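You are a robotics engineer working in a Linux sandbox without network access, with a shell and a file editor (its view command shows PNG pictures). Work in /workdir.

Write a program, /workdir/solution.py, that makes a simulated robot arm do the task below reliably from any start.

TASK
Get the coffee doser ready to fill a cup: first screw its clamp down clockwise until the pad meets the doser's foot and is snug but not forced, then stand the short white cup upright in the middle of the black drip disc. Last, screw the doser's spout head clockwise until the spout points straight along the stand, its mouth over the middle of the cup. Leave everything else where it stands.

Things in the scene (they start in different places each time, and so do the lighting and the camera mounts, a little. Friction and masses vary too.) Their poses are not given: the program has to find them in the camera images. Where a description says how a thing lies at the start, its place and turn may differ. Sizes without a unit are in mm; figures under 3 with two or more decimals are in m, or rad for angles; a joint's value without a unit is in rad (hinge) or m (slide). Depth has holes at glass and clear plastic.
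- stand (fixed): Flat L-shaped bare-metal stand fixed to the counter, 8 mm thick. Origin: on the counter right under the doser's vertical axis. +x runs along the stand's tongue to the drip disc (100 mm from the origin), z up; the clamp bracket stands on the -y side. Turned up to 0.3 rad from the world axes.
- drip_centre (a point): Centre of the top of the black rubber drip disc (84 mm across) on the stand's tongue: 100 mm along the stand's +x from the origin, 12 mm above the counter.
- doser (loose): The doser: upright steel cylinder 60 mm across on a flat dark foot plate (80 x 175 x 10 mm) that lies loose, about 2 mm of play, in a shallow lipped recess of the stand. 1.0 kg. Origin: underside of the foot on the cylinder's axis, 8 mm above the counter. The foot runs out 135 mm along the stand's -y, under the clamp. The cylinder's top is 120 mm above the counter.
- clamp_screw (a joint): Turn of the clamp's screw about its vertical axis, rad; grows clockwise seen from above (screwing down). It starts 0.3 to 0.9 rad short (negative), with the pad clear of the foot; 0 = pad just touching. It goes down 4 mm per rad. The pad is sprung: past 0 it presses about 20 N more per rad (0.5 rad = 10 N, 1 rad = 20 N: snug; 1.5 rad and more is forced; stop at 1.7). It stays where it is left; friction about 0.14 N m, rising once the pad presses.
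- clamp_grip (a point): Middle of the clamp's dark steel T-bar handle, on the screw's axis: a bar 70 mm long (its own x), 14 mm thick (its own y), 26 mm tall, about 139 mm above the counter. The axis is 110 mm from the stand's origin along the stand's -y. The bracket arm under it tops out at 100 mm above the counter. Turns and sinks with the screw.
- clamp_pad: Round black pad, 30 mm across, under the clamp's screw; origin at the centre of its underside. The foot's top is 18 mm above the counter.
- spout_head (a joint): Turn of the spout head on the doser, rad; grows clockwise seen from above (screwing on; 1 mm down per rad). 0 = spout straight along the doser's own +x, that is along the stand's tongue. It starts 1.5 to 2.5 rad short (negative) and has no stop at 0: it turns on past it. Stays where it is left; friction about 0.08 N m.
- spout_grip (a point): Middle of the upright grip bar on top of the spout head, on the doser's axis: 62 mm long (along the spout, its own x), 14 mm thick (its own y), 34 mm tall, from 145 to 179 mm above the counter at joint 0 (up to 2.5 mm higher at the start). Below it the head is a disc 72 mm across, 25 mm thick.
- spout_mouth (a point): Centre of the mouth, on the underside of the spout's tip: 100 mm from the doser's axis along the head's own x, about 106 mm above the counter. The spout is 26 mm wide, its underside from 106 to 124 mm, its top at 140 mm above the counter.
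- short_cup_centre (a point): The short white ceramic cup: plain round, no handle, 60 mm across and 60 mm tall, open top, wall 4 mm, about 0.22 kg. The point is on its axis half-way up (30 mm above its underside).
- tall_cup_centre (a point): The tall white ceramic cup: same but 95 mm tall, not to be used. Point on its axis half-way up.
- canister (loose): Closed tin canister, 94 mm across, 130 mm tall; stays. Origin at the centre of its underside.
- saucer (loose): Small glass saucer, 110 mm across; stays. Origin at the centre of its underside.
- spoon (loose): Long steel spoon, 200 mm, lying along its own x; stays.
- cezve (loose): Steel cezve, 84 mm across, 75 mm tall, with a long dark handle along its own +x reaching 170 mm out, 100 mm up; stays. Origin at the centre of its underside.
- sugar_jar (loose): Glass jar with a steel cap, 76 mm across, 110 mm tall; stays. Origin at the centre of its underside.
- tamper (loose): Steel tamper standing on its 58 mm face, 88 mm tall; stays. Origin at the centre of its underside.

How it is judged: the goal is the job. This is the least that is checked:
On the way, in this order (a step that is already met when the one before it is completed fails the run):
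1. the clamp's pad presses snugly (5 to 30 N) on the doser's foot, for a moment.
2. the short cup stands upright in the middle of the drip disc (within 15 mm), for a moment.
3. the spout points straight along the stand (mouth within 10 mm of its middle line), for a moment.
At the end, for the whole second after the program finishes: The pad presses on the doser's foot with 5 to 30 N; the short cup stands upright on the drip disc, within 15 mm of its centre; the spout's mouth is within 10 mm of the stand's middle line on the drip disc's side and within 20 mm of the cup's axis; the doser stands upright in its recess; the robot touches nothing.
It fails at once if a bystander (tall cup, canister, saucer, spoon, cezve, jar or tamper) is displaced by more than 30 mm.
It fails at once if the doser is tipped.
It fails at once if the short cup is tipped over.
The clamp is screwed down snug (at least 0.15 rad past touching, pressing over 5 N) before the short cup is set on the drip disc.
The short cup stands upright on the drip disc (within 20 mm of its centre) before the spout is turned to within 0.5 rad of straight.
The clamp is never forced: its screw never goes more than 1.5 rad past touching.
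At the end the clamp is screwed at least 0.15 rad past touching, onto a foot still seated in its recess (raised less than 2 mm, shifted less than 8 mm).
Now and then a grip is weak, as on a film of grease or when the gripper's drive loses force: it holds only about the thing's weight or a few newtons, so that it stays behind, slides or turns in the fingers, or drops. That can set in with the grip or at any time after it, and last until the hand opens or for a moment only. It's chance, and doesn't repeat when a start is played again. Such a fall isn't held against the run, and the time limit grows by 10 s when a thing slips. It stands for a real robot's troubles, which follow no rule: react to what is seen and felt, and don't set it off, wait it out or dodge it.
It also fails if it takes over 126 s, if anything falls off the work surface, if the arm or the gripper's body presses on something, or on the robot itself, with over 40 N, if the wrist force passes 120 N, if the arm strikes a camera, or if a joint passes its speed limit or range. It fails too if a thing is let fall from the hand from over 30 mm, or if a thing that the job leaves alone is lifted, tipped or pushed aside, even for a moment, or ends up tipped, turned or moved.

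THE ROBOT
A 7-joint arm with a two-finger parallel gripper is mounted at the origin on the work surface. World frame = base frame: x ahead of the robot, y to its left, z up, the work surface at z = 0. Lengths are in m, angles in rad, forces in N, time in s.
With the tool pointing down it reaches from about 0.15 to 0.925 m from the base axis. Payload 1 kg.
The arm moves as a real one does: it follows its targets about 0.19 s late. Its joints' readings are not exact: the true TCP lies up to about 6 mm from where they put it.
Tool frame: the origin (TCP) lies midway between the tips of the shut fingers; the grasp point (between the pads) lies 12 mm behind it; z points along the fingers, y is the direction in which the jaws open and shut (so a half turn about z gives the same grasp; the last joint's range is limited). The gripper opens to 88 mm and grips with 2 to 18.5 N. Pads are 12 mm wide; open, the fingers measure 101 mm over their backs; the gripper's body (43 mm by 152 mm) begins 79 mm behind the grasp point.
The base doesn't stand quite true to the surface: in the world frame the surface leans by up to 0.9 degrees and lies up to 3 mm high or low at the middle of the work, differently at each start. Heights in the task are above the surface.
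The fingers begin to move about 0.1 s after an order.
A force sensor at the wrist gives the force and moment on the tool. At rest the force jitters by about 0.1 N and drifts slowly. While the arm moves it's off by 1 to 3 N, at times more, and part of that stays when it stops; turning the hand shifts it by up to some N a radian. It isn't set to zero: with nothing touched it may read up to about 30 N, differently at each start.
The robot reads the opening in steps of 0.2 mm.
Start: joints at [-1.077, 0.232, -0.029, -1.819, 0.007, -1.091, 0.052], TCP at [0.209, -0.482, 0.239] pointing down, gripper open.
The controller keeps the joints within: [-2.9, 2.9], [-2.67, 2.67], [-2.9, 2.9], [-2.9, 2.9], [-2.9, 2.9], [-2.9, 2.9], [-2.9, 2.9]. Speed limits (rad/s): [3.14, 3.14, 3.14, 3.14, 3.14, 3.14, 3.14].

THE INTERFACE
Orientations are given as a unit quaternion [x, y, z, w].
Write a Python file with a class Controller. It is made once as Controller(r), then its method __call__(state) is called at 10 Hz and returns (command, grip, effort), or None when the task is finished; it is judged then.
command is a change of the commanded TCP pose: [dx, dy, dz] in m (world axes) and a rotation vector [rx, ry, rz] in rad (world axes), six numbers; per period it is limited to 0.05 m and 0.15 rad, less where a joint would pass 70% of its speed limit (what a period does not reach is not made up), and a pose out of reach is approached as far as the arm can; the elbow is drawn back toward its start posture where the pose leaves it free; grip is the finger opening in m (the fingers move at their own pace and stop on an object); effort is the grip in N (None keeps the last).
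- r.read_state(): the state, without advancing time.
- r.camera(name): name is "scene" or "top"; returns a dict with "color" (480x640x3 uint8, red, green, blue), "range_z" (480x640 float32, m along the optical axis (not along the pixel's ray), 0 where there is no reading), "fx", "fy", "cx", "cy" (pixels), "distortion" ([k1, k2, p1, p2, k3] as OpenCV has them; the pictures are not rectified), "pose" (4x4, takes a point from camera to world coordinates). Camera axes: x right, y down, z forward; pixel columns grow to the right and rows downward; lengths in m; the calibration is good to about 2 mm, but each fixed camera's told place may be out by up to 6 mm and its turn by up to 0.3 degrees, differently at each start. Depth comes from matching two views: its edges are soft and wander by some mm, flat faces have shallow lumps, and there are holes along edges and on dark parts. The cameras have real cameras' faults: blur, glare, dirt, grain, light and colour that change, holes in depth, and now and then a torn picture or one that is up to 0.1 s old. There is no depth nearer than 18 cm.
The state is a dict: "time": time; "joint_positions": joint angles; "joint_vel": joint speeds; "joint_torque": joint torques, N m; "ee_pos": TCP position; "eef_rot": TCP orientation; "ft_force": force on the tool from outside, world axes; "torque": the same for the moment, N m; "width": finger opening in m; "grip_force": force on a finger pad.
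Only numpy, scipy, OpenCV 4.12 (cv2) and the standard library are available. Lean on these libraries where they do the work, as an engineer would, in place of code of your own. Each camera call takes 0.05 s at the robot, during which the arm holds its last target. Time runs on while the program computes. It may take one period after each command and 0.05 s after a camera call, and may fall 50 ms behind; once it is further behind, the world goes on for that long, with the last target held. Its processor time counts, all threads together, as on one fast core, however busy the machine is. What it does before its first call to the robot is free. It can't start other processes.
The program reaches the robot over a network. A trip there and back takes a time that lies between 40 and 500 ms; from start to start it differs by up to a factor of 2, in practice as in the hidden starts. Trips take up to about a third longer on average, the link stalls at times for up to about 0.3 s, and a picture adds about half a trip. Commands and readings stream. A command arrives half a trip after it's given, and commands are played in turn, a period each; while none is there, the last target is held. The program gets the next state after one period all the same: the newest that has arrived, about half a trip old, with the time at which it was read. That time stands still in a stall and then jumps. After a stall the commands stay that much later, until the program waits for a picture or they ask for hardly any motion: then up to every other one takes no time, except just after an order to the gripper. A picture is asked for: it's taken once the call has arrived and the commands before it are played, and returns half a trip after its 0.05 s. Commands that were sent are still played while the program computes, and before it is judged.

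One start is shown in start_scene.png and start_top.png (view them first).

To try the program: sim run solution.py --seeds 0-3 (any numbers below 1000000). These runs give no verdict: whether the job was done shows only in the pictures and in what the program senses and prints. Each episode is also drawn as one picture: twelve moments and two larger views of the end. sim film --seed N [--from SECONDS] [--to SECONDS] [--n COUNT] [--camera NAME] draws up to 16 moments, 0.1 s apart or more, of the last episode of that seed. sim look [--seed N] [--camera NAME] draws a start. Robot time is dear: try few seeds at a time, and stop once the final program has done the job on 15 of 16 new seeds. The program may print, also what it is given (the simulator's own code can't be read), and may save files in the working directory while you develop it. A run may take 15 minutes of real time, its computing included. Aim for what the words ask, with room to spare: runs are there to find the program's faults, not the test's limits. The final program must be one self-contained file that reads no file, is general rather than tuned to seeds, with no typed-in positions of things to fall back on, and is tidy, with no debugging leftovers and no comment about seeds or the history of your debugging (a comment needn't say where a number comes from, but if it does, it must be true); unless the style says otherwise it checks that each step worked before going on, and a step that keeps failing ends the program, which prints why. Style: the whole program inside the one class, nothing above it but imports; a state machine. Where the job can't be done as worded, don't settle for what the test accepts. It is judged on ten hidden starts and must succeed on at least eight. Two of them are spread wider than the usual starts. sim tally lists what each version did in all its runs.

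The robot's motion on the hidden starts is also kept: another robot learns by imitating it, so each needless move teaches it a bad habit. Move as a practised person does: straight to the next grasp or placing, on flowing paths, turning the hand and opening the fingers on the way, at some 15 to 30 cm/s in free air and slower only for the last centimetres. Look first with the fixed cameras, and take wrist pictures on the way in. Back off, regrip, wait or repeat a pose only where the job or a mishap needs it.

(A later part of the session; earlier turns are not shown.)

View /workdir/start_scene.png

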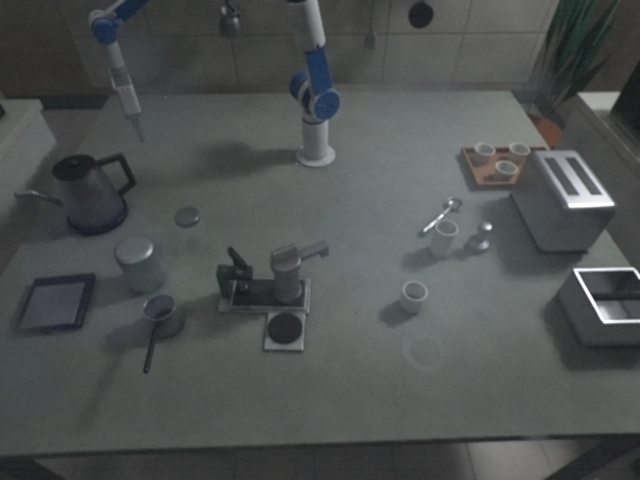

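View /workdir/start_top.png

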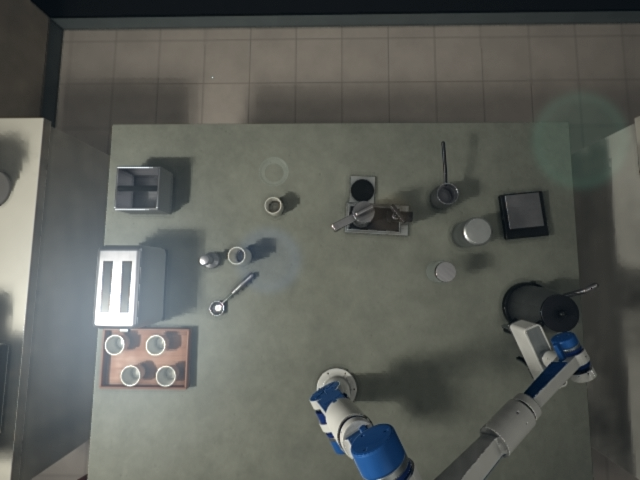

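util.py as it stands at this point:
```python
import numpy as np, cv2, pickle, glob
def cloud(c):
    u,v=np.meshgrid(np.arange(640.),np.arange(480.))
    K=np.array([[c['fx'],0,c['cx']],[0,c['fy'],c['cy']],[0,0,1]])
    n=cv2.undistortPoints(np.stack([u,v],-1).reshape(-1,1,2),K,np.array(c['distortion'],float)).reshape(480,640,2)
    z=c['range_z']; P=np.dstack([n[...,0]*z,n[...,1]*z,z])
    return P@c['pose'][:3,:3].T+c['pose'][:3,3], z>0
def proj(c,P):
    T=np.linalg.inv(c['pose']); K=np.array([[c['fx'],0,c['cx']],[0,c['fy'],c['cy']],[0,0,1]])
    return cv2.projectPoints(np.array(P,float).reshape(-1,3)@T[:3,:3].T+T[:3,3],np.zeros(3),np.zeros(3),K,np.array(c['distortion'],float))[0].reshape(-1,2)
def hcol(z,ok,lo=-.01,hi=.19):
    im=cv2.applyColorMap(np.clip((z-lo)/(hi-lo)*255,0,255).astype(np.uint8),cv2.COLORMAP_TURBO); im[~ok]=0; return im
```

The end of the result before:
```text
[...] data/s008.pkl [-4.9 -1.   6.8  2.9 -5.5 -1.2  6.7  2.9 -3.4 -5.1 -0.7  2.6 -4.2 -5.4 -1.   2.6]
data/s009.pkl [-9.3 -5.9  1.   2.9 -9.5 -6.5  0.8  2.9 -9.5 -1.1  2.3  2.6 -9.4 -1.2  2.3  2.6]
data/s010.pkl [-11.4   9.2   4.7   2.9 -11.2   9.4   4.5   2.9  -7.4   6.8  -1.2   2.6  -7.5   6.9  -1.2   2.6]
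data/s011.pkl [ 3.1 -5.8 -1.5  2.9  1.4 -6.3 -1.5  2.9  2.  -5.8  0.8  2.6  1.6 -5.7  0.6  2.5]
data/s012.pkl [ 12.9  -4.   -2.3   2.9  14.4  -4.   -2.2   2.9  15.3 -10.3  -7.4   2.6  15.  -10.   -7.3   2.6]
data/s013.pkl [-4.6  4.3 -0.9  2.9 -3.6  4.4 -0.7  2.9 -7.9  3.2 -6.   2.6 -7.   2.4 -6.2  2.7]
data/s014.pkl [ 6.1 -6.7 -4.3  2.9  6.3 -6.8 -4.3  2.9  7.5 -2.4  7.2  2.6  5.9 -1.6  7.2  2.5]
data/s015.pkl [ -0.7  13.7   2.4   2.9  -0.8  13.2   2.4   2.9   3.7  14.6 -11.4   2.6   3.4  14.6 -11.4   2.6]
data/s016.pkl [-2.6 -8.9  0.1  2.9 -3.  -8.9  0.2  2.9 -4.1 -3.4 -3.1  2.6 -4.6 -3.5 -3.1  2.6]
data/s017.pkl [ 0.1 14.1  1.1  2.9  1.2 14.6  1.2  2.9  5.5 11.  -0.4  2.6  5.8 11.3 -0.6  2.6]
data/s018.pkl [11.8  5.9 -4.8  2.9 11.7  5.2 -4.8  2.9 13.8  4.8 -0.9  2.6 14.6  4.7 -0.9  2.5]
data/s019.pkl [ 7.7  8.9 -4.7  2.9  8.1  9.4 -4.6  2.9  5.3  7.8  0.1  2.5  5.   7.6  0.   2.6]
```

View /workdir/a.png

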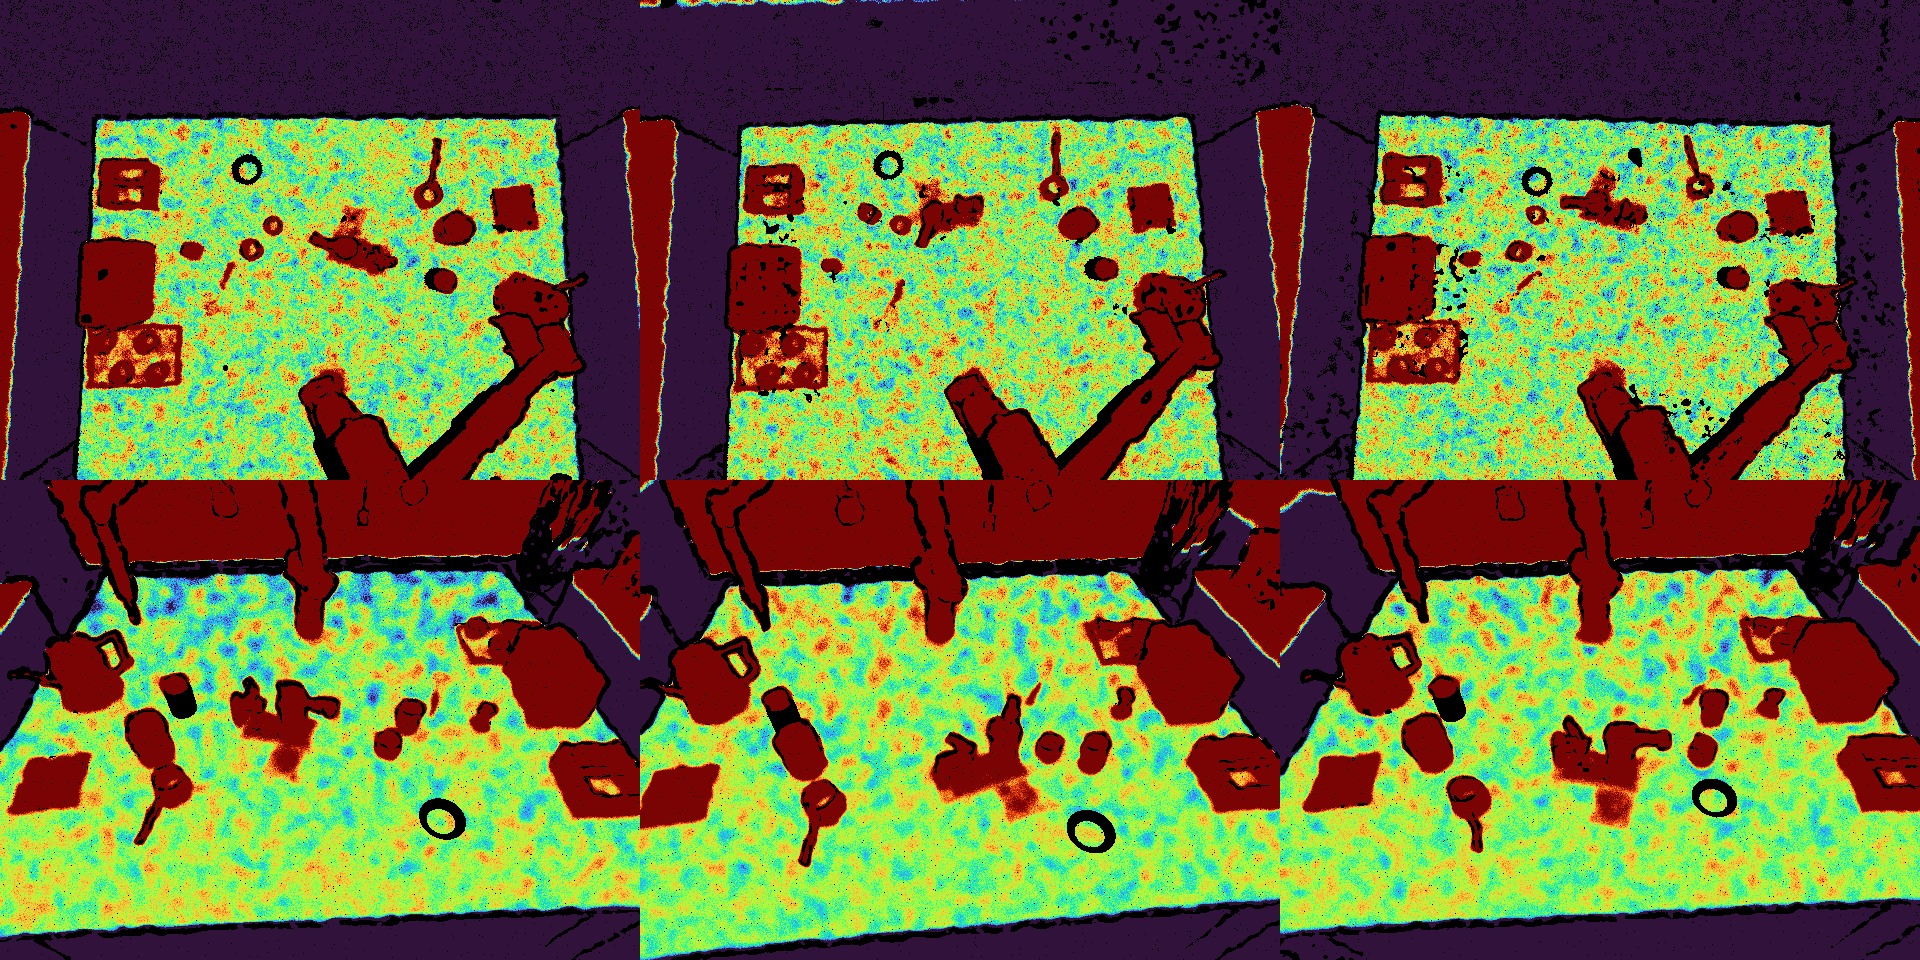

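```bash
cd /workdir; cat > vision.part <<'E'
    # ------------------------------------------------------------------ pictures

    def unproject(self, name, shot):
        """The depth picture as points in the camera's frame; NaN where there is no reading."""
        if name not in self.rays:
            k = np.array([[shot["fx"], 0, shot["cx"]], [0, shot["fy"], shot["cy"]], [0, 0, 1.0]])
            rows, cols = shot["range_z"].shape
            pixels = np.dstack(np.meshgrid(np.arange(cols), np.arange(rows))).astype(np.float32)
            flat = cv2.undistortPoints(pixels.reshape(-1, 1, 2), k, np.asarray(shot["distortion"], float))
            self.rays[name] = np.dstack([flat.reshape(rows, cols, 2), np.ones((rows, cols), np.float32)])
        return self.rays[name] * np.where(shot["range_z"] > 0, shot["range_z"], np.nan)[..., None]

    def level_cameras(self, shots):
        """Find the counter's frame, and correct both cameras so that they agree on its plane."""
        planes = {}
        for name, shot in shots.items():
            pose = shot["pose"]
            p = self.unproject(name, shot)[::3, ::3].reshape(-1, 3) @ pose[:3, :3].T + pose[:3, 3]
            p = p[(np.abs(p - self.MIDDLE) < [0.33, 0.55, 0.035]).all(axis=1)] - self.MIDDLE
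            a, keep = np.c_[p[:, :2], np.ones(len(p))], np.ones(len(p), bool)
            for band in (0.012, 0.008, 0.006, 0.006):
                plane = np.linalg.lstsq(a[keep], p[keep, 2], rcond=None)[0]
                keep = np.abs(a @ plane - p[:, 2]) < band
            planes[name] = plane
        mean = np.mean(list(planes.values()), axis=0)
        self.lean = Rotation.from_rotvec([mean[1], -mean[0], 0.0])
        # The cameras' heights are less certain than the counter's, so only part of the reading counts.
        self.origin = self.MIDDLE + [0, 0, np.clip(0.3 * mean[2], -0.003, 0.003)] - self.lean.apply(self.MIDDLE)
        for name, (sx, sy, height) in planes.items():
            told, pose = shots[name]["pose"], np.eye(4)
            pose[:3, :3] = Rotation.from_rotvec([-sy, sx, 0.0]).as_matrix() @ told[:3, :3]
            pose[:3, 3] = self.lean.inv().apply(told[:3, 3] - self.origin)
            pose[2, 3] = (told[:3, 3] - self.MIDDLE) @ [-sx, -sy, 1.0] - height
            self.camera_pose[name] = pose

    def make_view(self, name, shot):
        """A picture made ready for measuring, in the counter's frame."""
        pose = self.camera_pose[name]
        grey = cv2.GaussianBlur(shot["color"].astype(np.float32).mean(axis=2), (0, 0), 0.6)
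        points = cv2.transform(self.unproject(name, shot).astype(np.float32), pose[:3])
        return SimpleNamespace(shot=shot, pose=pose.copy(), points=points, light=np.log(grey + 12.0),
                               height=np.nan_to_num(points[..., 2]))

    @staticmethod
    def project(view, points):
        """Pixel column and row of points given in the counter's frame."""
        shot, (k1, k2, p1, p2, k3) = view.shot, view.shot["distortion"]
        c = (points - view.pose[:3, 3]) @ view.pose[:3, :3]
        x, y = c[..., 0] / c[..., 2], c[..., 1] / c[..., 2]
        r2 = x * x + y * y
        radial = 1 + r2 * (k1 + r2 * (k2 + r2 * k3))
        return (shot["cx"] + shot["fx"] * (x * radial + 2 * p1 * x * y + p2 * (r2 + 2 * x * x)),
                shot["cy"] + shot["fy"] * (y * radial + 2 * p2 * x * y + p1 * (r2 + 2 * y * y)))

    def sample(self, view, image, points):
        u, v = self.project(view, points)
        return ndimage.map_coordinates(image, [v, u], order=1, mode="nearest")

    def map_points(self, height):
        """The centres of the map's cells, at a height above the counter."""
        cells = np.moveaxis(np.indices(self.MAP_SHAPE), 0, -1) * self.CELL + self.MAP_CORNER
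        return np.dstack([cells, np.full(self.MAP_SHAPE, height)])

    def height_map(self, views):
        """The highest reading in each cell of the map."""
        p = np.concatenate([view.points[view.height > 0.012] for view in views])
        cell = np.rint((p[:, :2] - self.MAP_CORNER) / self.CELL).astype(int)
        inside = ((cell >= 0) & (cell < self.MAP_SHAPE)).all(axis=1) & (p[:, 2] < self.TALLEST)
        heights = np.zeros(self.MAP_SHAPE, np.float32)
        np.maximum.at(heights, tuple(cell[inside].T), p[inside, 2])
        return cv2.morphologyEx(heights, cv2.MORPH_CLOSE, np.ones((2, 2), np.uint8))

    def ring_mean(self, image, inner, outer):
        """Mean of a map over a ring about each of its cells."""
        half = int(outer / self.CELL) + 1
        radius = np.hypot(*(np.indices((2 * half + 1, 2 * half + 1)) - half)) * self.CELL
        ring = ((radius >= inner) & (radius <= outer)).astype(np.float32)
        return cv2.filter2D(image.astype(np.float32), -1, ring / ring.sum())

    # ------------------------------------------------------------------ shapes

    @staticmethod
    def place(pose, points):
        """Points of a thing's own frame, for the thing standing at pose = (x, y, yaw)."""
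        c, s = np.cos(pose[2]), np.sin(pose[2])
        return np.asarray(points) @ np.array([[c, s, 0], [-s, c, 0], [0, 0, 1]]) + [pose[0], pose[1], 0]

    @staticmethod
    def circle(radius, z, count=48):
        a = np.linspace(0, 2 * np.pi, count, endpoint=False)
        return np.c_[radius * np.cos(a), radius * np.sin(a), np.full(count, z)]

    @staticmethod
    def best_fit(score, guess, reach, step):
        """Maximise a score near a guess: on a grid first, then by the simplex method."""
        guess, step = np.asarray(guess, float), np.asarray(step, float)
        grid = product(*(np.arange(-n, n + 1) for n in np.rint(np.asarray(reach) / step)))
        start = np.array(max(grid, key=lambda x: score(guess + step * x)))
        simplex = start + np.vstack([np.zeros(len(start)), 0.5 * np.eye(len(start))])
        found = optimize.minimize(lambda x: -score(guess + step * x), start, method="Nelder-Mead",
                                  options={"initial_simplex": simplex, "xatol": 0.03, "fatol": 1.0})
        return guess + step * found.x, -found.fun

    # ------------------------------------------------------------------ finding things

    def find_stand(self, views):
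        """Rough pose of the stand: a tall head, the bracket beside it and a black disc before it."""
        heights = self.height_map(views.values())
        tall = (heights > 0.12) & (heights < 0.2)
        head = self.ring_mean(tall, 0, 0.032) - self.ring_mean(heights > 0.08, 0.05, 0.065)
        bracket = self.ring_mean((heights > 0.07) & (heights < 0.17), 0, 0.016)
        black = 0
        for view in views.values():
            light = self.sample(view, view.light, self.map_points(self.DISC_TOP))
            black += 0.5 * np.tanh(2 * (self.ring_mean(light, 0.045, 0.054) - self.ring_mean(light, 0, 0.039)))
        black -= self.ring_mean(heights > 0.04, 0, 0.03)
        cells = np.argwhere(head > 0.4)
        best, pose = 0.0, None
        for yaw in np.arange(-0.7, 0.7, 0.02) if len(cells) else ():
            offsets = self.place((0, 0, yaw), [self.DISC, self.SCREW + [0, -0.02, 0]])[:, :2] / self.CELL
            score = (head[tuple(cells.T)] + ndimage.map_coordinates(black, (cells + offsets[0]).T, order=1)
                     + 0.5 * ndimage.map_coordinates(bracket, (cells + offsets[1]).T, order=1))
            if score.max() > best:
                best, pose = score.max(), np.r_[cells[score.argmax()] * self.CELL + self.MAP_CORNER, yaw]
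        return pose, best

    def fit_stand(self, view, guess):
        """Pose of the stand from the outlines of the black disc and the dark foot."""
        along, across = np.arange(-0.125, 0.035, 0.005), np.arange(-0.03, 0.031, 0.005)
        sides = []
        for gap in (-0.003, 0.003):
            foot = [(x * (0.04 + gap), y, 0.018) for x in (-1, 1) for y in along]
            foot += [(x, y, 0.018) for y in (0.04 + gap, -0.135 - gap) for x in across]
            sides.append(np.vstack([self.circle(0.042 + gap, self.DISC_TOP) + self.DISC, foot]))
        sides = np.array(sides)
        seen = self.sample(view, cv2.dilate(view.height, np.ones((3, 3))), self.place(guess, sides)).max(axis=0) < 0.05

        def score(pose):
            dark, bright = self.sample(view, view.light, self.place(pose, sides[:, seen]))
            return np.tanh(1.5 * (bright - dark)).sum() / len(seen)

        return self.best_fit(score, guess, (0.008, 0.008, 0.06), (0.004, 0.004, 0.03))
E
cat > head.part <<'E'
from itertools import product
from types import SimpleNamespace

import cv2
import numpy as np
from scipy import ndimage, optimize
from scipy.spatial.transform import Rotation


class Controller:
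    MIDDLE = np.array([0.5, 0.0, 0.0])
    CELL = 0.004
    MAP_CORNER = np.array([0.08, -0.68])
    MAP_SHAPE = (210, 340)
    TALLEST = 0.22
    DISC_TOP = 0.012
    DISC = np.array([0.1,0,0])
    SCREW = np.array([0,-0.11,0])
    def __init__(self):
        self.rays={}; self.camera_pose={}
E
cat > p2.py <<'E'
from util import *
import time
exec(open('head.part').read()+open('vision.part').read())
np.set_printoptions(precision=4,suppress=True,linewidth=200)
acc={}
for f in sorted(glob.glob('data/s*')):
    d=pickle.load(open(f,'rb')); C=Controller(); t=time.process_time()
    sh={n:d[n][0] for n in('top','scene')}
    C.level_cameras(sh); V={n:C.make_view(n,s) for n,s in sh.items()}
    g,sc=C.find_stand(V); t1=time.process_time()-t
    o=[C.fit_stand(V[n],g) for n in V]; t2=time.process_time()-t
    o2=[C.fit_stand(C.make_view(n,d[n][1]),g) for n in V]
    print(f,g,round(sc,2),o[0][0]-g,round(o[0][1],2),o[1][0]-o[0][0],round(o[1][1],2),o2[0][0]-o[0][0],o2[1][0]-o[1][0],round(t1,2),round(t2,2))
    X,Y=np.meshgrid(np.arange(-.1,.17,.0005)[::-1],np.arange(-.2,.1,.0005)[::-1],indexing='ij')
    for (n,v),(p,_) in zip(V.items(),o):
        for z in(.012,.1):
            im=C.sample(v,v.light,C.place(p,np.dstack([X,Y,X*0+z])));acc.setdefault((n,z),[]).append(im-im.mean())
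ims=[]
for k,a in acc.items():
    im=cv2.cvtColor(np.clip(np.mean(a,0)*130+150,0,255).astype(np.uint8),cv2.COLOR_GRAY2BGR)
    im[140::100,::4]=(0,0,255);im[40,::4]=(0,0,255);im[::4,::100]=(0,0,255);ims.append(im)
cv2.imwrite('a.png',np.vstack([np.hstack(ims[:2]),np.hstack(ims[2:])]))
E
python3 p2.py
```

View /workdir/a.png

```text
data/s000.pkl [ 0.46  -0.052 -0.32 ] 2.31 [-0.0036  0.0021  0.0216] 0.58 [ 0.0012 -0.0033 -0.0022] 0.5 [-0.      0.0001 -0.0013] [ 0.0002  0.     -0.0001] 0.3 0.35
data/s001.pkl [0.576 0.128 0.24 ] 2.35 [-0.0046  0.0018  0.0398] 0.53 [ 0.0077 -0.008   0.0117] 0.4 [ 0.     -0.0007  0.0038] [ 0.      0.0001 -0.0003] 0.27 0.31
data/s002.pkl [ 0.616  0.052 -0.3  ] 2.32 [-0.0032 -0.0056  0.0558] 0.57 [-0.0017 -0.     -0.0084] 0.54 [-0.      0.0002 -0.0025] [-0.      0.0001 -0.0007] 0.19 0.22
data/s003.pkl [ 0.592 -0.1    0.04 ] 2.32 [-0.0035 -0.0021  0.0073] 0.6 [-0.0002  0.0014 -0.0003] 0.54 [-0.0001  0.      0.0003] [ 0.0001  0.0001 -0.0012] 0.2 0.22
data/s004.pkl [ 0.58   0.076 -0.36 ] 2.34 [-0.0108 -0.0063  0.0962] 0.59 [ 0.0055 -0.0007  0.0089] 0.52 [-0.0001 -0.0002  0.0013] [ 0.      0.0001 -0.0003] 0.19 0.22
data/s005.pkl [ 0.532  0.14  -0.16 ] 2.39 [-0.003  -0.0031  0.029 ] 0.56 [ 0.0041 -0.001   0.0079] 0.53 [-0.0001 -0.0002  0.0016] [ 0.0002  0.0001 -0.0006] 0.21 0.23
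data/s006.pkl [ 0.528 -0.048 -0.12 ] 2.37 [-0.0068 -0.0016  0.0324] 0.58 [ 0.0049 -0.0029  0.0096] 0.52 [-0.0005 -0.0009  0.0086] [-0.     -0.0001  0.0017] 0.23 0.26
data/s007.pkl [ 0.568 -0.052 -0.24 ] 2.35 [-0.0093 -0.0069  0.0595] 0.59 [0.0102 0.0019 0.0089] 0.5 [ 0.0001  0.0002 -0.0018] [-0.0001 -0.0001  0.0005] 0.19 0.22
data/s008.pkl [0.508 0.068 0.12 ] 2.28 [-0.0031 -0.012   0.0466] 0.55 [ 0.01    0.0054 -0.0001] 0.49 [ 0.      0.0003 -0.0038] [-0.0001  0.0002 -0.0023] 0.19 0.22
data/s009.pkl [0.488 0.036 0.08 ] 2.25 [-0.0009 -0.0057  0.0774] 0.47 [-0.0032 -0.0042  0.0135] 0.47 [ 0.0002  0.0002 -0.0004] [-0.     -0.0001  0.001 ] 0.2 0.23
data/s010.pkl [ 0.508  0.02  -0.24 ] 2.25 [-0.0029 -0.0073  0.0158] 0.55 [0.0004 0.0077 0.0089] 0.5 [-0.     -0.      0.0011] [-0.      0.     -0.0001] 0.2 0.23
data/s011.pkl [ 0.544 -0.112 -0.36 ] 2.27 [-0.005  -0.0043  0.0666] 0.36 [ 0.01   -0.0028  0.0065] 0.52 [-0.0001  0.     -0.0004] [-0.0001 -0.     -0.    ] 0.26 0.3
data/s012.pkl [ 0.616  0.008 -0.28 ] 2.34 [-0.0065 -0.0079  0.0835] 0.58 [0.0005 0.0036 0.0003] 0.58 [0.0001 0.     0.0001] [ 0.0001  0.0001 -0.0004] 0.22 0.26
data/s013.pkl [ 0.512  0.056 -0.2  ] 2.23 [-0.0052 -0.0067  0.0527] 0.58 [-0.0046 -0.      0.0016] 0.52 [-0.0001 -0.0002  0.0001] [-0.     -0.      0.0006] 0.2 0.24
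data/s014.pkl [ 0.5   -0.124  0.2  ] 2.33 [-0.0091  0.0015  0.0035] 0.54 [ 0.0089 -0.0047  0.011 ] 0.48 [-0.0001 -0.0007  0.0053] [ 0.0001 -0.0002  0.0019] 0.24 0.29
data/s015.pkl [ 0.476 -0.02  -0.28 ] 2.29 [-0.0018 -0.0006  0.0144] 0.58 [-0.0042 -0.0013 -0.0131] 0.46 [ 0.0002 -0.0002  0.0005] [-0.      0.0001 -0.0006] 0.21 0.24
data/s016.pkl [ 0.544  0.048 -0.12 ] 2.25 [-0.0068 -0.0051  0.0253] 0.6 [ 0.0085  0.0042 -0.0008] 0.36 [-0.0001 -0.0003  0.0018] [0.     0.     0.0001] 0.2 0.23
data/s017.pkl [ 0.612 -0.06  -0.08 ] 2.37 [-0.0058  0.0051 -0.0029] 0.53 [ 0.0076 -0.0032  0.0053] 0.57 [-0.0003  0.0004 -0.0017] [-0.      0.      0.0006] 0.21 0.25
data/s018.pkl [ 0.492 -0.008 -0.3  ] 2.33 [-0.0021 -0.005   0.0344] 0.52 [0.0024 0.0021 0.009 ] 0.46 [-0.0001 -0.0003  0.003 ] [ 0.     -0.      0.0001] 0.23 0.27
data/s019.pkl [ 0.512  0.06  -0.3  ] 2.32 [-0.0006 -0.004   0.035 ] 0.57 [-0.0023 -0.0024 -0.003 ] 0.55 [ 0.0002  0.0001 -0.0015] [-0.     -0.     -0.0003] 0.25 0.29
```

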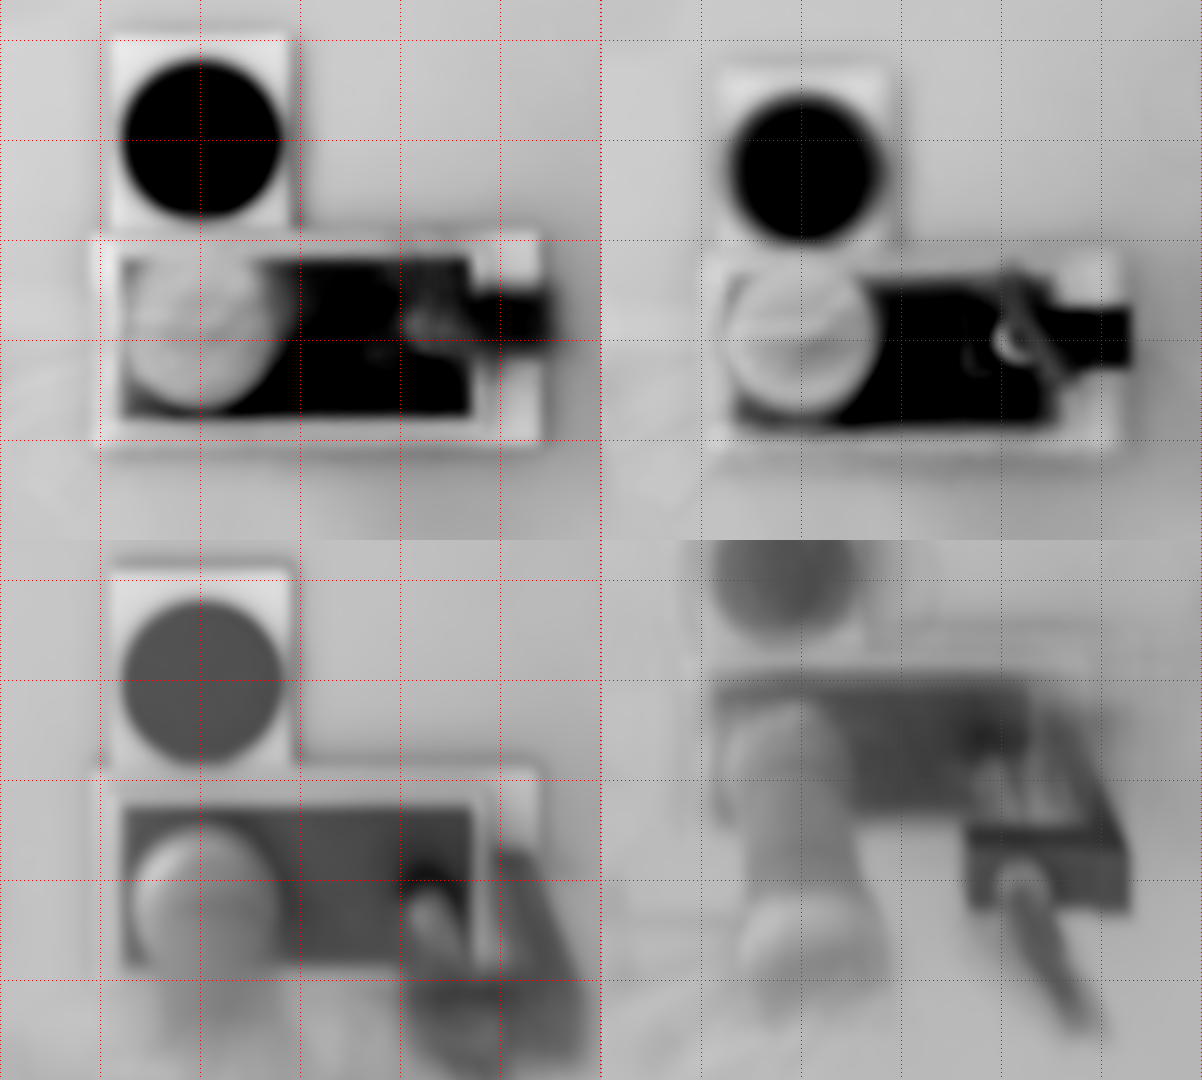

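```bash
cd /workdir; sed -i 's/(0.008, 0.008, 0.06), (0.004, 0.004, 0.03)/(0.012, 0.012, 0.12), (0.004, 0.004, 0.03)/' vision.part; cat >> vision.part <<'E'

    def fit_bar(self, views, guess, reach):
        """The clamp screw's turn, from the T-bar's height and its dark shape."""
        def score(turn):
            total = 0.0
            for name, view in views.items():
                stand = self.stand_seen[name]
                pose = (*self.place(stand, self.SCREW)[:2], stand[2] - turn[0])
                x = np.r_[-0.032:-0.011:0.004, 0.012:0.033:0.004]
                lines = [[(a, y, self.BAR_HEIGHT + 0.007 - self.SCREW_PITCH * turn[0]) for a in x]
                         for y in (0, -0.018, 0.018)]
                points = self.place(pose, lines)
                high = np.clip(self.sample(view, view.height, points[0]) - 0.1, 0, 0.04) / 0.04
                bar, left, right = self.sample(view, view.light, points)
                total += high.mean() + 0.5 * (np.tanh(2 * (left - bar)) + np.tanh(2 * (right - bar))).mean()
            return total / len(views)

        turn, quality = self.best_fit(score, [guess], [reach], [0.05])
        return turn[0], quality

    def fit_spout(self, views):
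        """The spout head's turn: roughly from the spout's height, then from its edges."""
        bearings = []
        for name, view in views.items():
            stand = self.stand_seen[name]
            p = view.points[(view.height > 0.115) & (view.height < 0.155)][:, :2] - stand[:2]
            radius = np.hypot(*p.T)
            free = np.hypot(*(p + stand[:2] - self.place(stand, self.SCREW)[:2]).T) > 0.055
            p = p[(radius > 0.055) & (radius < 0.115) & free]
            bearings.append(stand[2] - np.arctan2(p[:, 1], p[:, 0]))
        bearings = np.concatenate(bearings)
        if len(bearings) < 20:
            return None
        turns = np.arange(-3.6, 1.0, 0.02)
        rough = turns[np.exp(40 * (np.cos(turns[:, None] - bearings) - 1)).sum(axis=1).argmax()]

        def score(turn):
            total = 0.0
            for name, view in views.items():
                stand = self.stand_seen[name]
                lines = [[(x, side * (0.013 + gap), 0.14 - self.HEAD_PITCH * turn[0])
                          for side in (-1, 1) for x in np.arange(0.045, 0.111, 0.005)] for gap in (-0.0025, 0.0025)]
                inner, outer = self.sample(view, view.light, self.place((*stand[:2], stand[2] - turn[0]), lines))
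                total += np.sqrt(np.abs(np.tanh(3 * (inner - outer)).reshape(2, -1).mean(axis=1))).sum()
            return total

        return rough, self.best_fit(score, [rough], [0.08], [0.02])[0][0]

    def shift(self, name):
        """How far a camera sees things from where both cameras together put them."""
        return np.r_[self.stand_seen[name][:2] - self.stand[:2], 0]

    def find_cups(self, views, rim):
        """Places of cups whose rim is at a given height, each with a score."""
        total = 0
        for name, view in views.items():
            points = self.map_points(rim) + self.shift(name)
            light, height = self.sample(view, view.light, points), self.sample(view, view.height, points)
            wall = self.ring_mean(light, 0.025, 0.031)
            total += np.tanh(4 * np.minimum(wall - self.ring_mean(light, 0.016, 0.022), wall - self.ring_mean(light, 0.034, 0.04)))
            total += self.ring_mean((height > 0.4 * rim) & (height < rim + 0.008), 0.022, 0.031)
        peaks = np.argwhere((total == cv2.dilate(total, np.ones((9, 9)))) & (total > 0.8))
        return sorted(((float(total[tuple(p)]), p * self.CELL + self.MAP_CORNER) for p in peaks), key=lambda c: -c[0])

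    def fit_cup(self, view, guess, rim, reach=0.008):
        """A cup's axis from its white rim, which is brighter than what lies inside and outside it."""
        rings = np.array([self.circle(radius, rim) for radius in (0.0225, 0.028, 0.0335)])

        def score(xy):
            inner, wall, outer = self.sample(view, view.light, rings + [*xy, 0])
            return (np.tanh(3 * (wall - inner)) + np.tanh(3 * (wall - outer))).mean() / 2

        return self.best_fit(score, guess, (reach, reach), (0.002, 0.002))
E
cat >> head.part <<'E'
    BAR_HEIGHT=0.139
    SCREW_PITCH=0.004
    HEAD_PITCH=0.001
E
cat > p3.py <<'E'
from util import *
import time
exec(open('head.part').read()+open('vision.part').read())
np.set_printoptions(precision=3,suppress=True,linewidth=200)
ims=[]
for f in sorted(glob.glob('data/s*')):
    d=pickle.load(open(f,'rb')); C=Controller(); t=time.process_time()
    sh={n:d[n][0] for n in('top','scene')}
    C.level_cameras(sh); V={n:C.make_view(n,s) for n,s in sh.items()}
    g,sc=C.find_stand(V)
    C.stand_seen={n:C.fit_stand(V[n],g)[0] for n in V}; C.stand=np.mean(list(C.stand_seen.values()),0)
    print(f,'bar',np.array([C.fit_bar(v,-.3,1.2) for v in(V,{'top':V['top']},{'scene':V['scene']})]).ravel(),'spout',np.array([C.fit_spout(v) for v in(V,{'top':V['top']},{'scene':V['scene']})]).ravel())
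    row=[]
    for rim in(.06,.095):
        cs=C.find_cups(V,rim); print('    ',rim,[(round(a,2),b) for a,b in cs[:4]])
        if rim==.06:
          o=[]
          for n,v in V.items():
            xy,q=C.fit_cup(v,cs[0][1]+C.shift(n)[:2],rim); o.append(np.r_[1000*(xy-C.shift(n)[:2]-cs[0][1]),q])
            u,w=C.project(v,np.r_[xy,rim]);u=int(u)-20;w=int(w)-20
            im=cv2.resize(v.shot['color'][w:w+40,u:u+40,::-1],None,fx=5,fy=5,interpolation=cv2.INTER_CUBIC)
            for a,b in zip(*C.project(v,C.circle(.028,rim,12)+[*xy,0])): cv2.circle(im,(int((a-u+.5)*5),int((b-w+.5)*5)),1,(0,0,255),-1)
            ims.append(im)
          print('      fit',o)
cv2.imwrite('a.png',np.vstack([np.hstack(ims[i:i+8]) for i in range(0,40,8)]))
E
python3 p3.py | sed 's/array//g'
```

View /workdir/a.png

```text
data/s000.pkl bar [-0.467  0.782 -1.448  0.603 -0.541  1.337] spout [-1.6   -1.603 -1.64  -1.607 -1.6   -1.589]
     0.06 [(2.78, ([0.156, 0.608])), (2.2, ([0.54 , 0.192])), (1.79, ([0.46 , 0.264])), (1.41, ([0.084, 0.524]))]
      fit [([1.101, 1.756, 0.337]), ([0.919, 3.511, 0.242])]
     0.095 [(2.1, ([0.456, 0.26 ])), (1.74, ([0.676, 0.592])), (1.63, ([0.632, 0.636])), (1.52, ([0.708, 0.596]))]
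data/s001.pkl bar [-0.494  1.038 -0.659  0.63  -0.494  1.514] spout [-2.46  -2.446 -2.5   -2.459 -2.44  -2.434]
     0.06 [(2.76, ([0.552, 0.252])), (2.7, ([0.156, 0.608])), (1.63, ([0.592, 0.356])), (1.47, ([0.596, 0.128]))]
      fit [([-0.568,  0.216,  0.7  ]), ([-2.083,  1.363,  0.417])]
     0.095 [(2.71, ([0.592, 0.352])), (1.51, ([0.676, 0.604])), (1.49, ([0.636, 0.64 ])), (1.45, ([0.636, 0.608]))]
data/s002.pkl bar [-0.67   0.855 -1.572  0.645 -0.67   1.371] spout [-1.84  -1.882 -1.82  -1.806 -1.84  -1.866]
     0.06 [(2.62, ([0.16 , 0.612])), (2.55, ([0.576, 0.26 ])), (2.07, ([0.448, 0.308])), (1.66, ([0.716, 0.616]))]
      fit [([-4.593,  1.483,  0.384]), ([ 0.986, -2.711,  0.209])]
     0.095 [(2.63, ([0.448, 0.308])), (1.63, ([0.672, 0.64 ])), (1.52, ([0.676, 0.592])), (1.45, ([0.76 , 0.592]))]
data/s003.pkl bar [-0.442  0.936 -1.366  0.903 -0.505  1.337] spout [-2.38  -2.379 -2.38  -2.362 -2.38  -2.394]
     0.06 [(2.65, ([0.156, 0.604])), (1.97, ([0.436, 0.344])), (1.64, ([0.6 , 0.32])), (1.5, ([0.716, 0.612]))]
      fit [([-0.715,  2.578,  0.356]), ([0.799, 1.968, 0.255])]
     0.095 [(2.3, ([0.596, 0.312])), (1.75, ([0.7  , 0.588])), (1.58, ([0.668, 0.632])), (1.42, ([0.728, 0.636]))]
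data/s004.pkl bar [-0.286  0.635 -1.499  0.78  -0.289  1.302] spout [-1.94  -2.007 -1.94  -2.016 -1.96  -1.983]
     0.06 [(3.01, ([0.152, 0.608])), (2.93, ([0.576, 0.276])), (1.77, ([0.516, 0.344])), (1.61, ([0.652, 0.616]))]
      fit [([ 2.206, -0.398,  0.369]), ([-1.085,  1.473,  0.22 ])]
     0.095 [(2.5, ([0.512, 0.352])), (2.12, ([0.7  , 0.588])), (1.79, ([0.668, 0.632])), (1.57, ([0.16 , 0.592]))]
data/s005.pkl bar [-0.886  1.163 -1.359  0.73  -0.819  1.761] spout [-1.48  -1.526 -1.48  -1.534 -1.48  -1.511]
     0.06 [(2.64, ([0.156, 0.604])), (2.6, ([0.548, 0.396])), (1.89, ([0.488, 0.3  ])), (1.36, ([0.664, 0.608]))]
      fit [([-1.334,  1.706,  0.451]), ([-1.628, -3.617,  0.189])]
     0.095 [(2.33, ([0.488, 0.3  ])), (1.75, ([0.668, 0.588])), (1.72, ([0.692, 0.584])), (1.57, ([0.736, 0.584]))]
data/s006.pkl bar [-0.421  0.944 -1.363  0.819 -0.415  1.743] spout [-2.4   -2.382 -2.44  -2.374 -2.36  -2.407]
     0.06 [(2.68, ([0.628, 0.264])), (2.51, ([0.152, 0.604])), (1.65, ([0.448, 0.332])), (1.31, ([0.628, 0.62 ]))]
      fit [([-1.142,  2.388,  0.65 ]), ([-2.287,  4.365,  0.61 ])]
     0.095 [(2.42, ([0.448, 0.324])), (1.76, ([0.628, 0.636])), (1.49, ([0.704, 0.588])), (1.44, ([0.74 , 0.588]))]
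data/s007.pkl bar [-0.327  0.908 -1.373  0.912 -0.398  1.801] spout [-2.04  -2.037 -2.04  -2.034 -2.02  -2.05 ]
     0.06 [(2.56, ([0.156, 0.604])), (2.33, ([0.412, 0.22 ])), (1.67, ([0.608, 0.304])), (1.61, ([0.648, 0.616]))]
      fit [([-3.975,  4.591,  0.381]), ([2.576, 3.259, 0.257])]
     0.095 [(2.28, ([0.6  , 0.292])), (1.9, ([0.704, 0.588])), (1.88, ([0.672, 0.588])), (1.58, ([0.668, 0.636]))]
data/s008.pkl bar [-0.841  1.116 -1.069  0.822 -0.73   1.629] spout [-2.    -2.019 -2.02  -2.02  -2.    -2.018]
     0.06 [(3.02, ([0.66 , 0.248])), (2.97, ([0.164, 0.6  ])), (2.38, ([0.432, 0.284])), (1.65, ([ 0.62 , -0.376]))]
      fit [([-0.591,  1.339,  0.803]), ([-2.365,  1.961,  0.596])]
     0.095 [(2.81, ([0.432, 0.28 ])), (2.09, ([0.64 , 0.632])), (1.79, ([0.688, 0.58 ])), (1.68, ([0.676, 0.628]))]
data/s009.pkl bar [-0.789  1.097 -1.186  0.765 -0.727  1.705] spout [-2.04  -2.05  -2.1   -2.052 -2.    -2.044]
     0.06 [(2.74, ([0.54 , 0.228])), (2.48, ([0.16 , 0.608])), (1.74, ([0.636, 0.34 ])), (1.36, ([ 0.636, -0.392]))]
      fit [([1.319, 1.462, 0.557]), ([-0.274,  1.888,  0.486])]
     0.095 [(2.46, ([0.636, 0.34 ])), (1.74, ([0.696, 0.588])), (1.61, ([0.728, 0.636])), (1.6, ([0.672, 0.636]))]
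data/s010.pkl bar [-0.396  0.444 -1.432  0.55  -0.445  1.274] spout [-1.54  -1.584 -1.54  -1.592 -1.52  -1.565]
     0.06 [(2.93, ([0.16 , 0.608])), (2.64, ([0.556, 0.392])), (2.24, ([0.552, 0.292])), (1.3, ([0.652, 0.62 ]))]
      fit [([-0.104,  0.557,  0.341]), ([-2.97 ,  5.059,  0.218])]
     0.095 [(2.59, ([0.548, 0.288])), (1.66, ([0.672, 0.636])), (1.66, ([0.696, 0.636])), (1.64, ([0.712, 0.596]))]
data/s011.pkl bar [-0.308  1.084 -1.348  0.578 -0.345  1.68 ] spout [-1.86  -1.884 -1.86  -1.886 -1.86  -1.881]
     0.06 [(2.98, ([0.54 , 0.236])), (1.85, ([0.152, 0.6  ])), (1.76, ([0.432, 0.304])), (1.35, ([ 0.62 , -0.356]))]
      fit [([1.543, 0.189, 0.505]), ([ 0.021, -0.46 ,  0.519])]
     0.095 [(2.55, ([0.432, 0.3  ])), (1.67, ([0.692, 0.584])), (1.47, ([0.748, 0.588])), (1.45, ([0.648, 0.596]))]
data/s012.pkl bar [-0.309  0.908 -1.213  0.693 -0.309  1.285] spout [-1.64  -1.624 -1.64  -1.678 -1.64  -1.637]
     0.06 [(2.65, ([0.5  , 0.412])), (2.57, ([0.156, 0.608])), (2.04, ([0.408, 0.28 ])), (1.41, ([0.184, 0.62 ]))]
      fit [([-0.901,  2.291,  0.643]), ([-2.925,  2.697,  0.358])]
     0.095 [(2.62, ([0.408, 0.284])), (1.45, ([0.648, 0.604])), (1.45, ([0.68 , 0.604])), (1.42, ([0.728, 0.636]))]
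data/s013.pkl bar [-0.502  0.608  0.352  0.455 -0.512  1.344] spout [-1.5   -1.52  -1.5   -1.51  -1.5   -1.553]
     0.06 [(2.87, ([0.524, 0.332])), (2.19, ([0.432, 0.368])), (1.94, ([0.152, 0.608])), (1.46, ([0.66 , 0.616]))]
      fit [([ 1.037, -0.688,  0.746]), ([-0.857,  0.43 ,  0.478])]
     0.095 [(2.85, ([0.432, 0.372])), (1.86, ([0.672, 0.64 ])), (1.84, ([0.7  , 0.592])), (1.68, ([0.724, 0.64 ]))]
data/s014.pkl bar [-0.732  0.889 -1.086  0.723 -0.459  1.536] spout [-1.94  -1.923 -2.    -1.929 -1.92  -1.916]
     0.06 [(2.65, ([0.668, 0.256])), (1.7, ([0.516, 0.324])), (1.51, ([0.152, 0.608])), (1.32, ([0.18 , 0.592]))]
      fit [([-0.28 ,  3.43 ,  0.672]), ([-2.737, -2.204,  0.485])]
     0.095 [(2.19, ([0.52 , 0.328])), (1.71, ([0.656, 0.6  ])), (1.35, ([0.724, 0.632])), (1.35, ([0.744, 0.596]))]
data/s015.pkl bar [-0.748  0.681 -1.057  0.78  -0.432  1.212] spout [-1.5   -1.516 -1.48  -1.509 -1.52  -1.571]
     0.06 [(2.72, ([0.48 , 0.392])), (2.45, ([0.152, 0.604])), (1.86, ([0.504, 0.308])), (1.49, ([ 0.68 , -0.392]))]
      fit [([ 1.261, -0.879,  0.71 ]), ([-0.165,  3.065,  0.388])]
     0.095 [(2.44, ([0.504, 0.304])), (1.66, ([0.696, 0.588])), (1.41, ([0.48 , 0.376])), (1.39, ([0.672, 0.636]))]
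data/s016.pkl bar [-0.893  1.039 -1.295  0.964 -0.771  1.671] spout [-1.7   -1.66  -1.74  -1.73  -1.7   -1.687]
     0.06 [(2.37, ([0.152, 0.608])), (2.07, ([0.652, 0.264])), (1.76, ([0.46 , 0.336])), (1.22, ([0.656, 0.616]))]
      fit [([-2.765,  4.942,  0.344]), ([ 2.585, -2.562,  0.133])]
     0.095 [(2.45, ([0.46, 0.34])), (1.54, ([0.652, 0.596])), (1.53, ([0.7  , 0.588])), (1.48, ([0.728, 0.632]))]
data/s017.pkl bar [-0.325  1.035 -1.277  0.966 -0.358  1.761] spout [-2.48  -2.499 -2.44  -2.506 -2.5   -2.49 ]
     0.06 [(2.58, ([0.568, 0.304])), (2.39, ([0.156, 0.608])), (2.11, ([0.432, 0.292])), (1.34, ([0.644, 0.62 ]))]
      fit [([0.752, 1.794, 0.666]), ([-1.411,  2.526,  0.479])]
     0.095 [(2.39, ([0.432, 0.288])), (2.01, ([0.632, 0.636])), (1.6, ([0.672, 0.636])), (1.54, ([0.716, 0.6  ]))]
data/s018.pkl bar [-0.4    0.745 -1.476  0.515 -0.406  1.63 ] spout [-2.38  -2.379 -2.38  -2.386 -2.38  -2.37 ]
     0.06 [(2.42, ([0.592, 0.34 ])), (2.08, ([0.156, 0.608])), (1.79, ([0.472, 0.348])), (1.27, ([0.724, 0.616]))]
      fit [([-0.4  ,  2.828,  0.533]), ([0.173, 1.673, 0.483])]
     0.095 [(2.34, ([0.476, 0.352])), (1.6, ([0.692, 0.588])), (1.59, ([0.668, 0.592])), (1.49, ([0.744, 0.592]))]
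data/s019.pkl bar [-0.614  0.717  0.075  0.603 -0.582  1.825] spout [-1.58  -1.615 -1.62  -1.616 -1.58  -1.611]
     0.06 [(2.77, ([0.152, 0.612])), (2.51, ([0.524, 0.228])), (2.24, ([0.496, 0.34 ])), (1.39, ([0.712, 0.62 ]))]
      fit [([0.862, 0.184, 0.398]), ([ 2.614, -0.338,  0.208])]
     0.095 [(2.63, ([0.496, 0.344])), (2.32, ([0.668, 0.64 ])), (1.91, ([0.7  , 0.596])), (1.68, ([0.632, 0.676]))]
```

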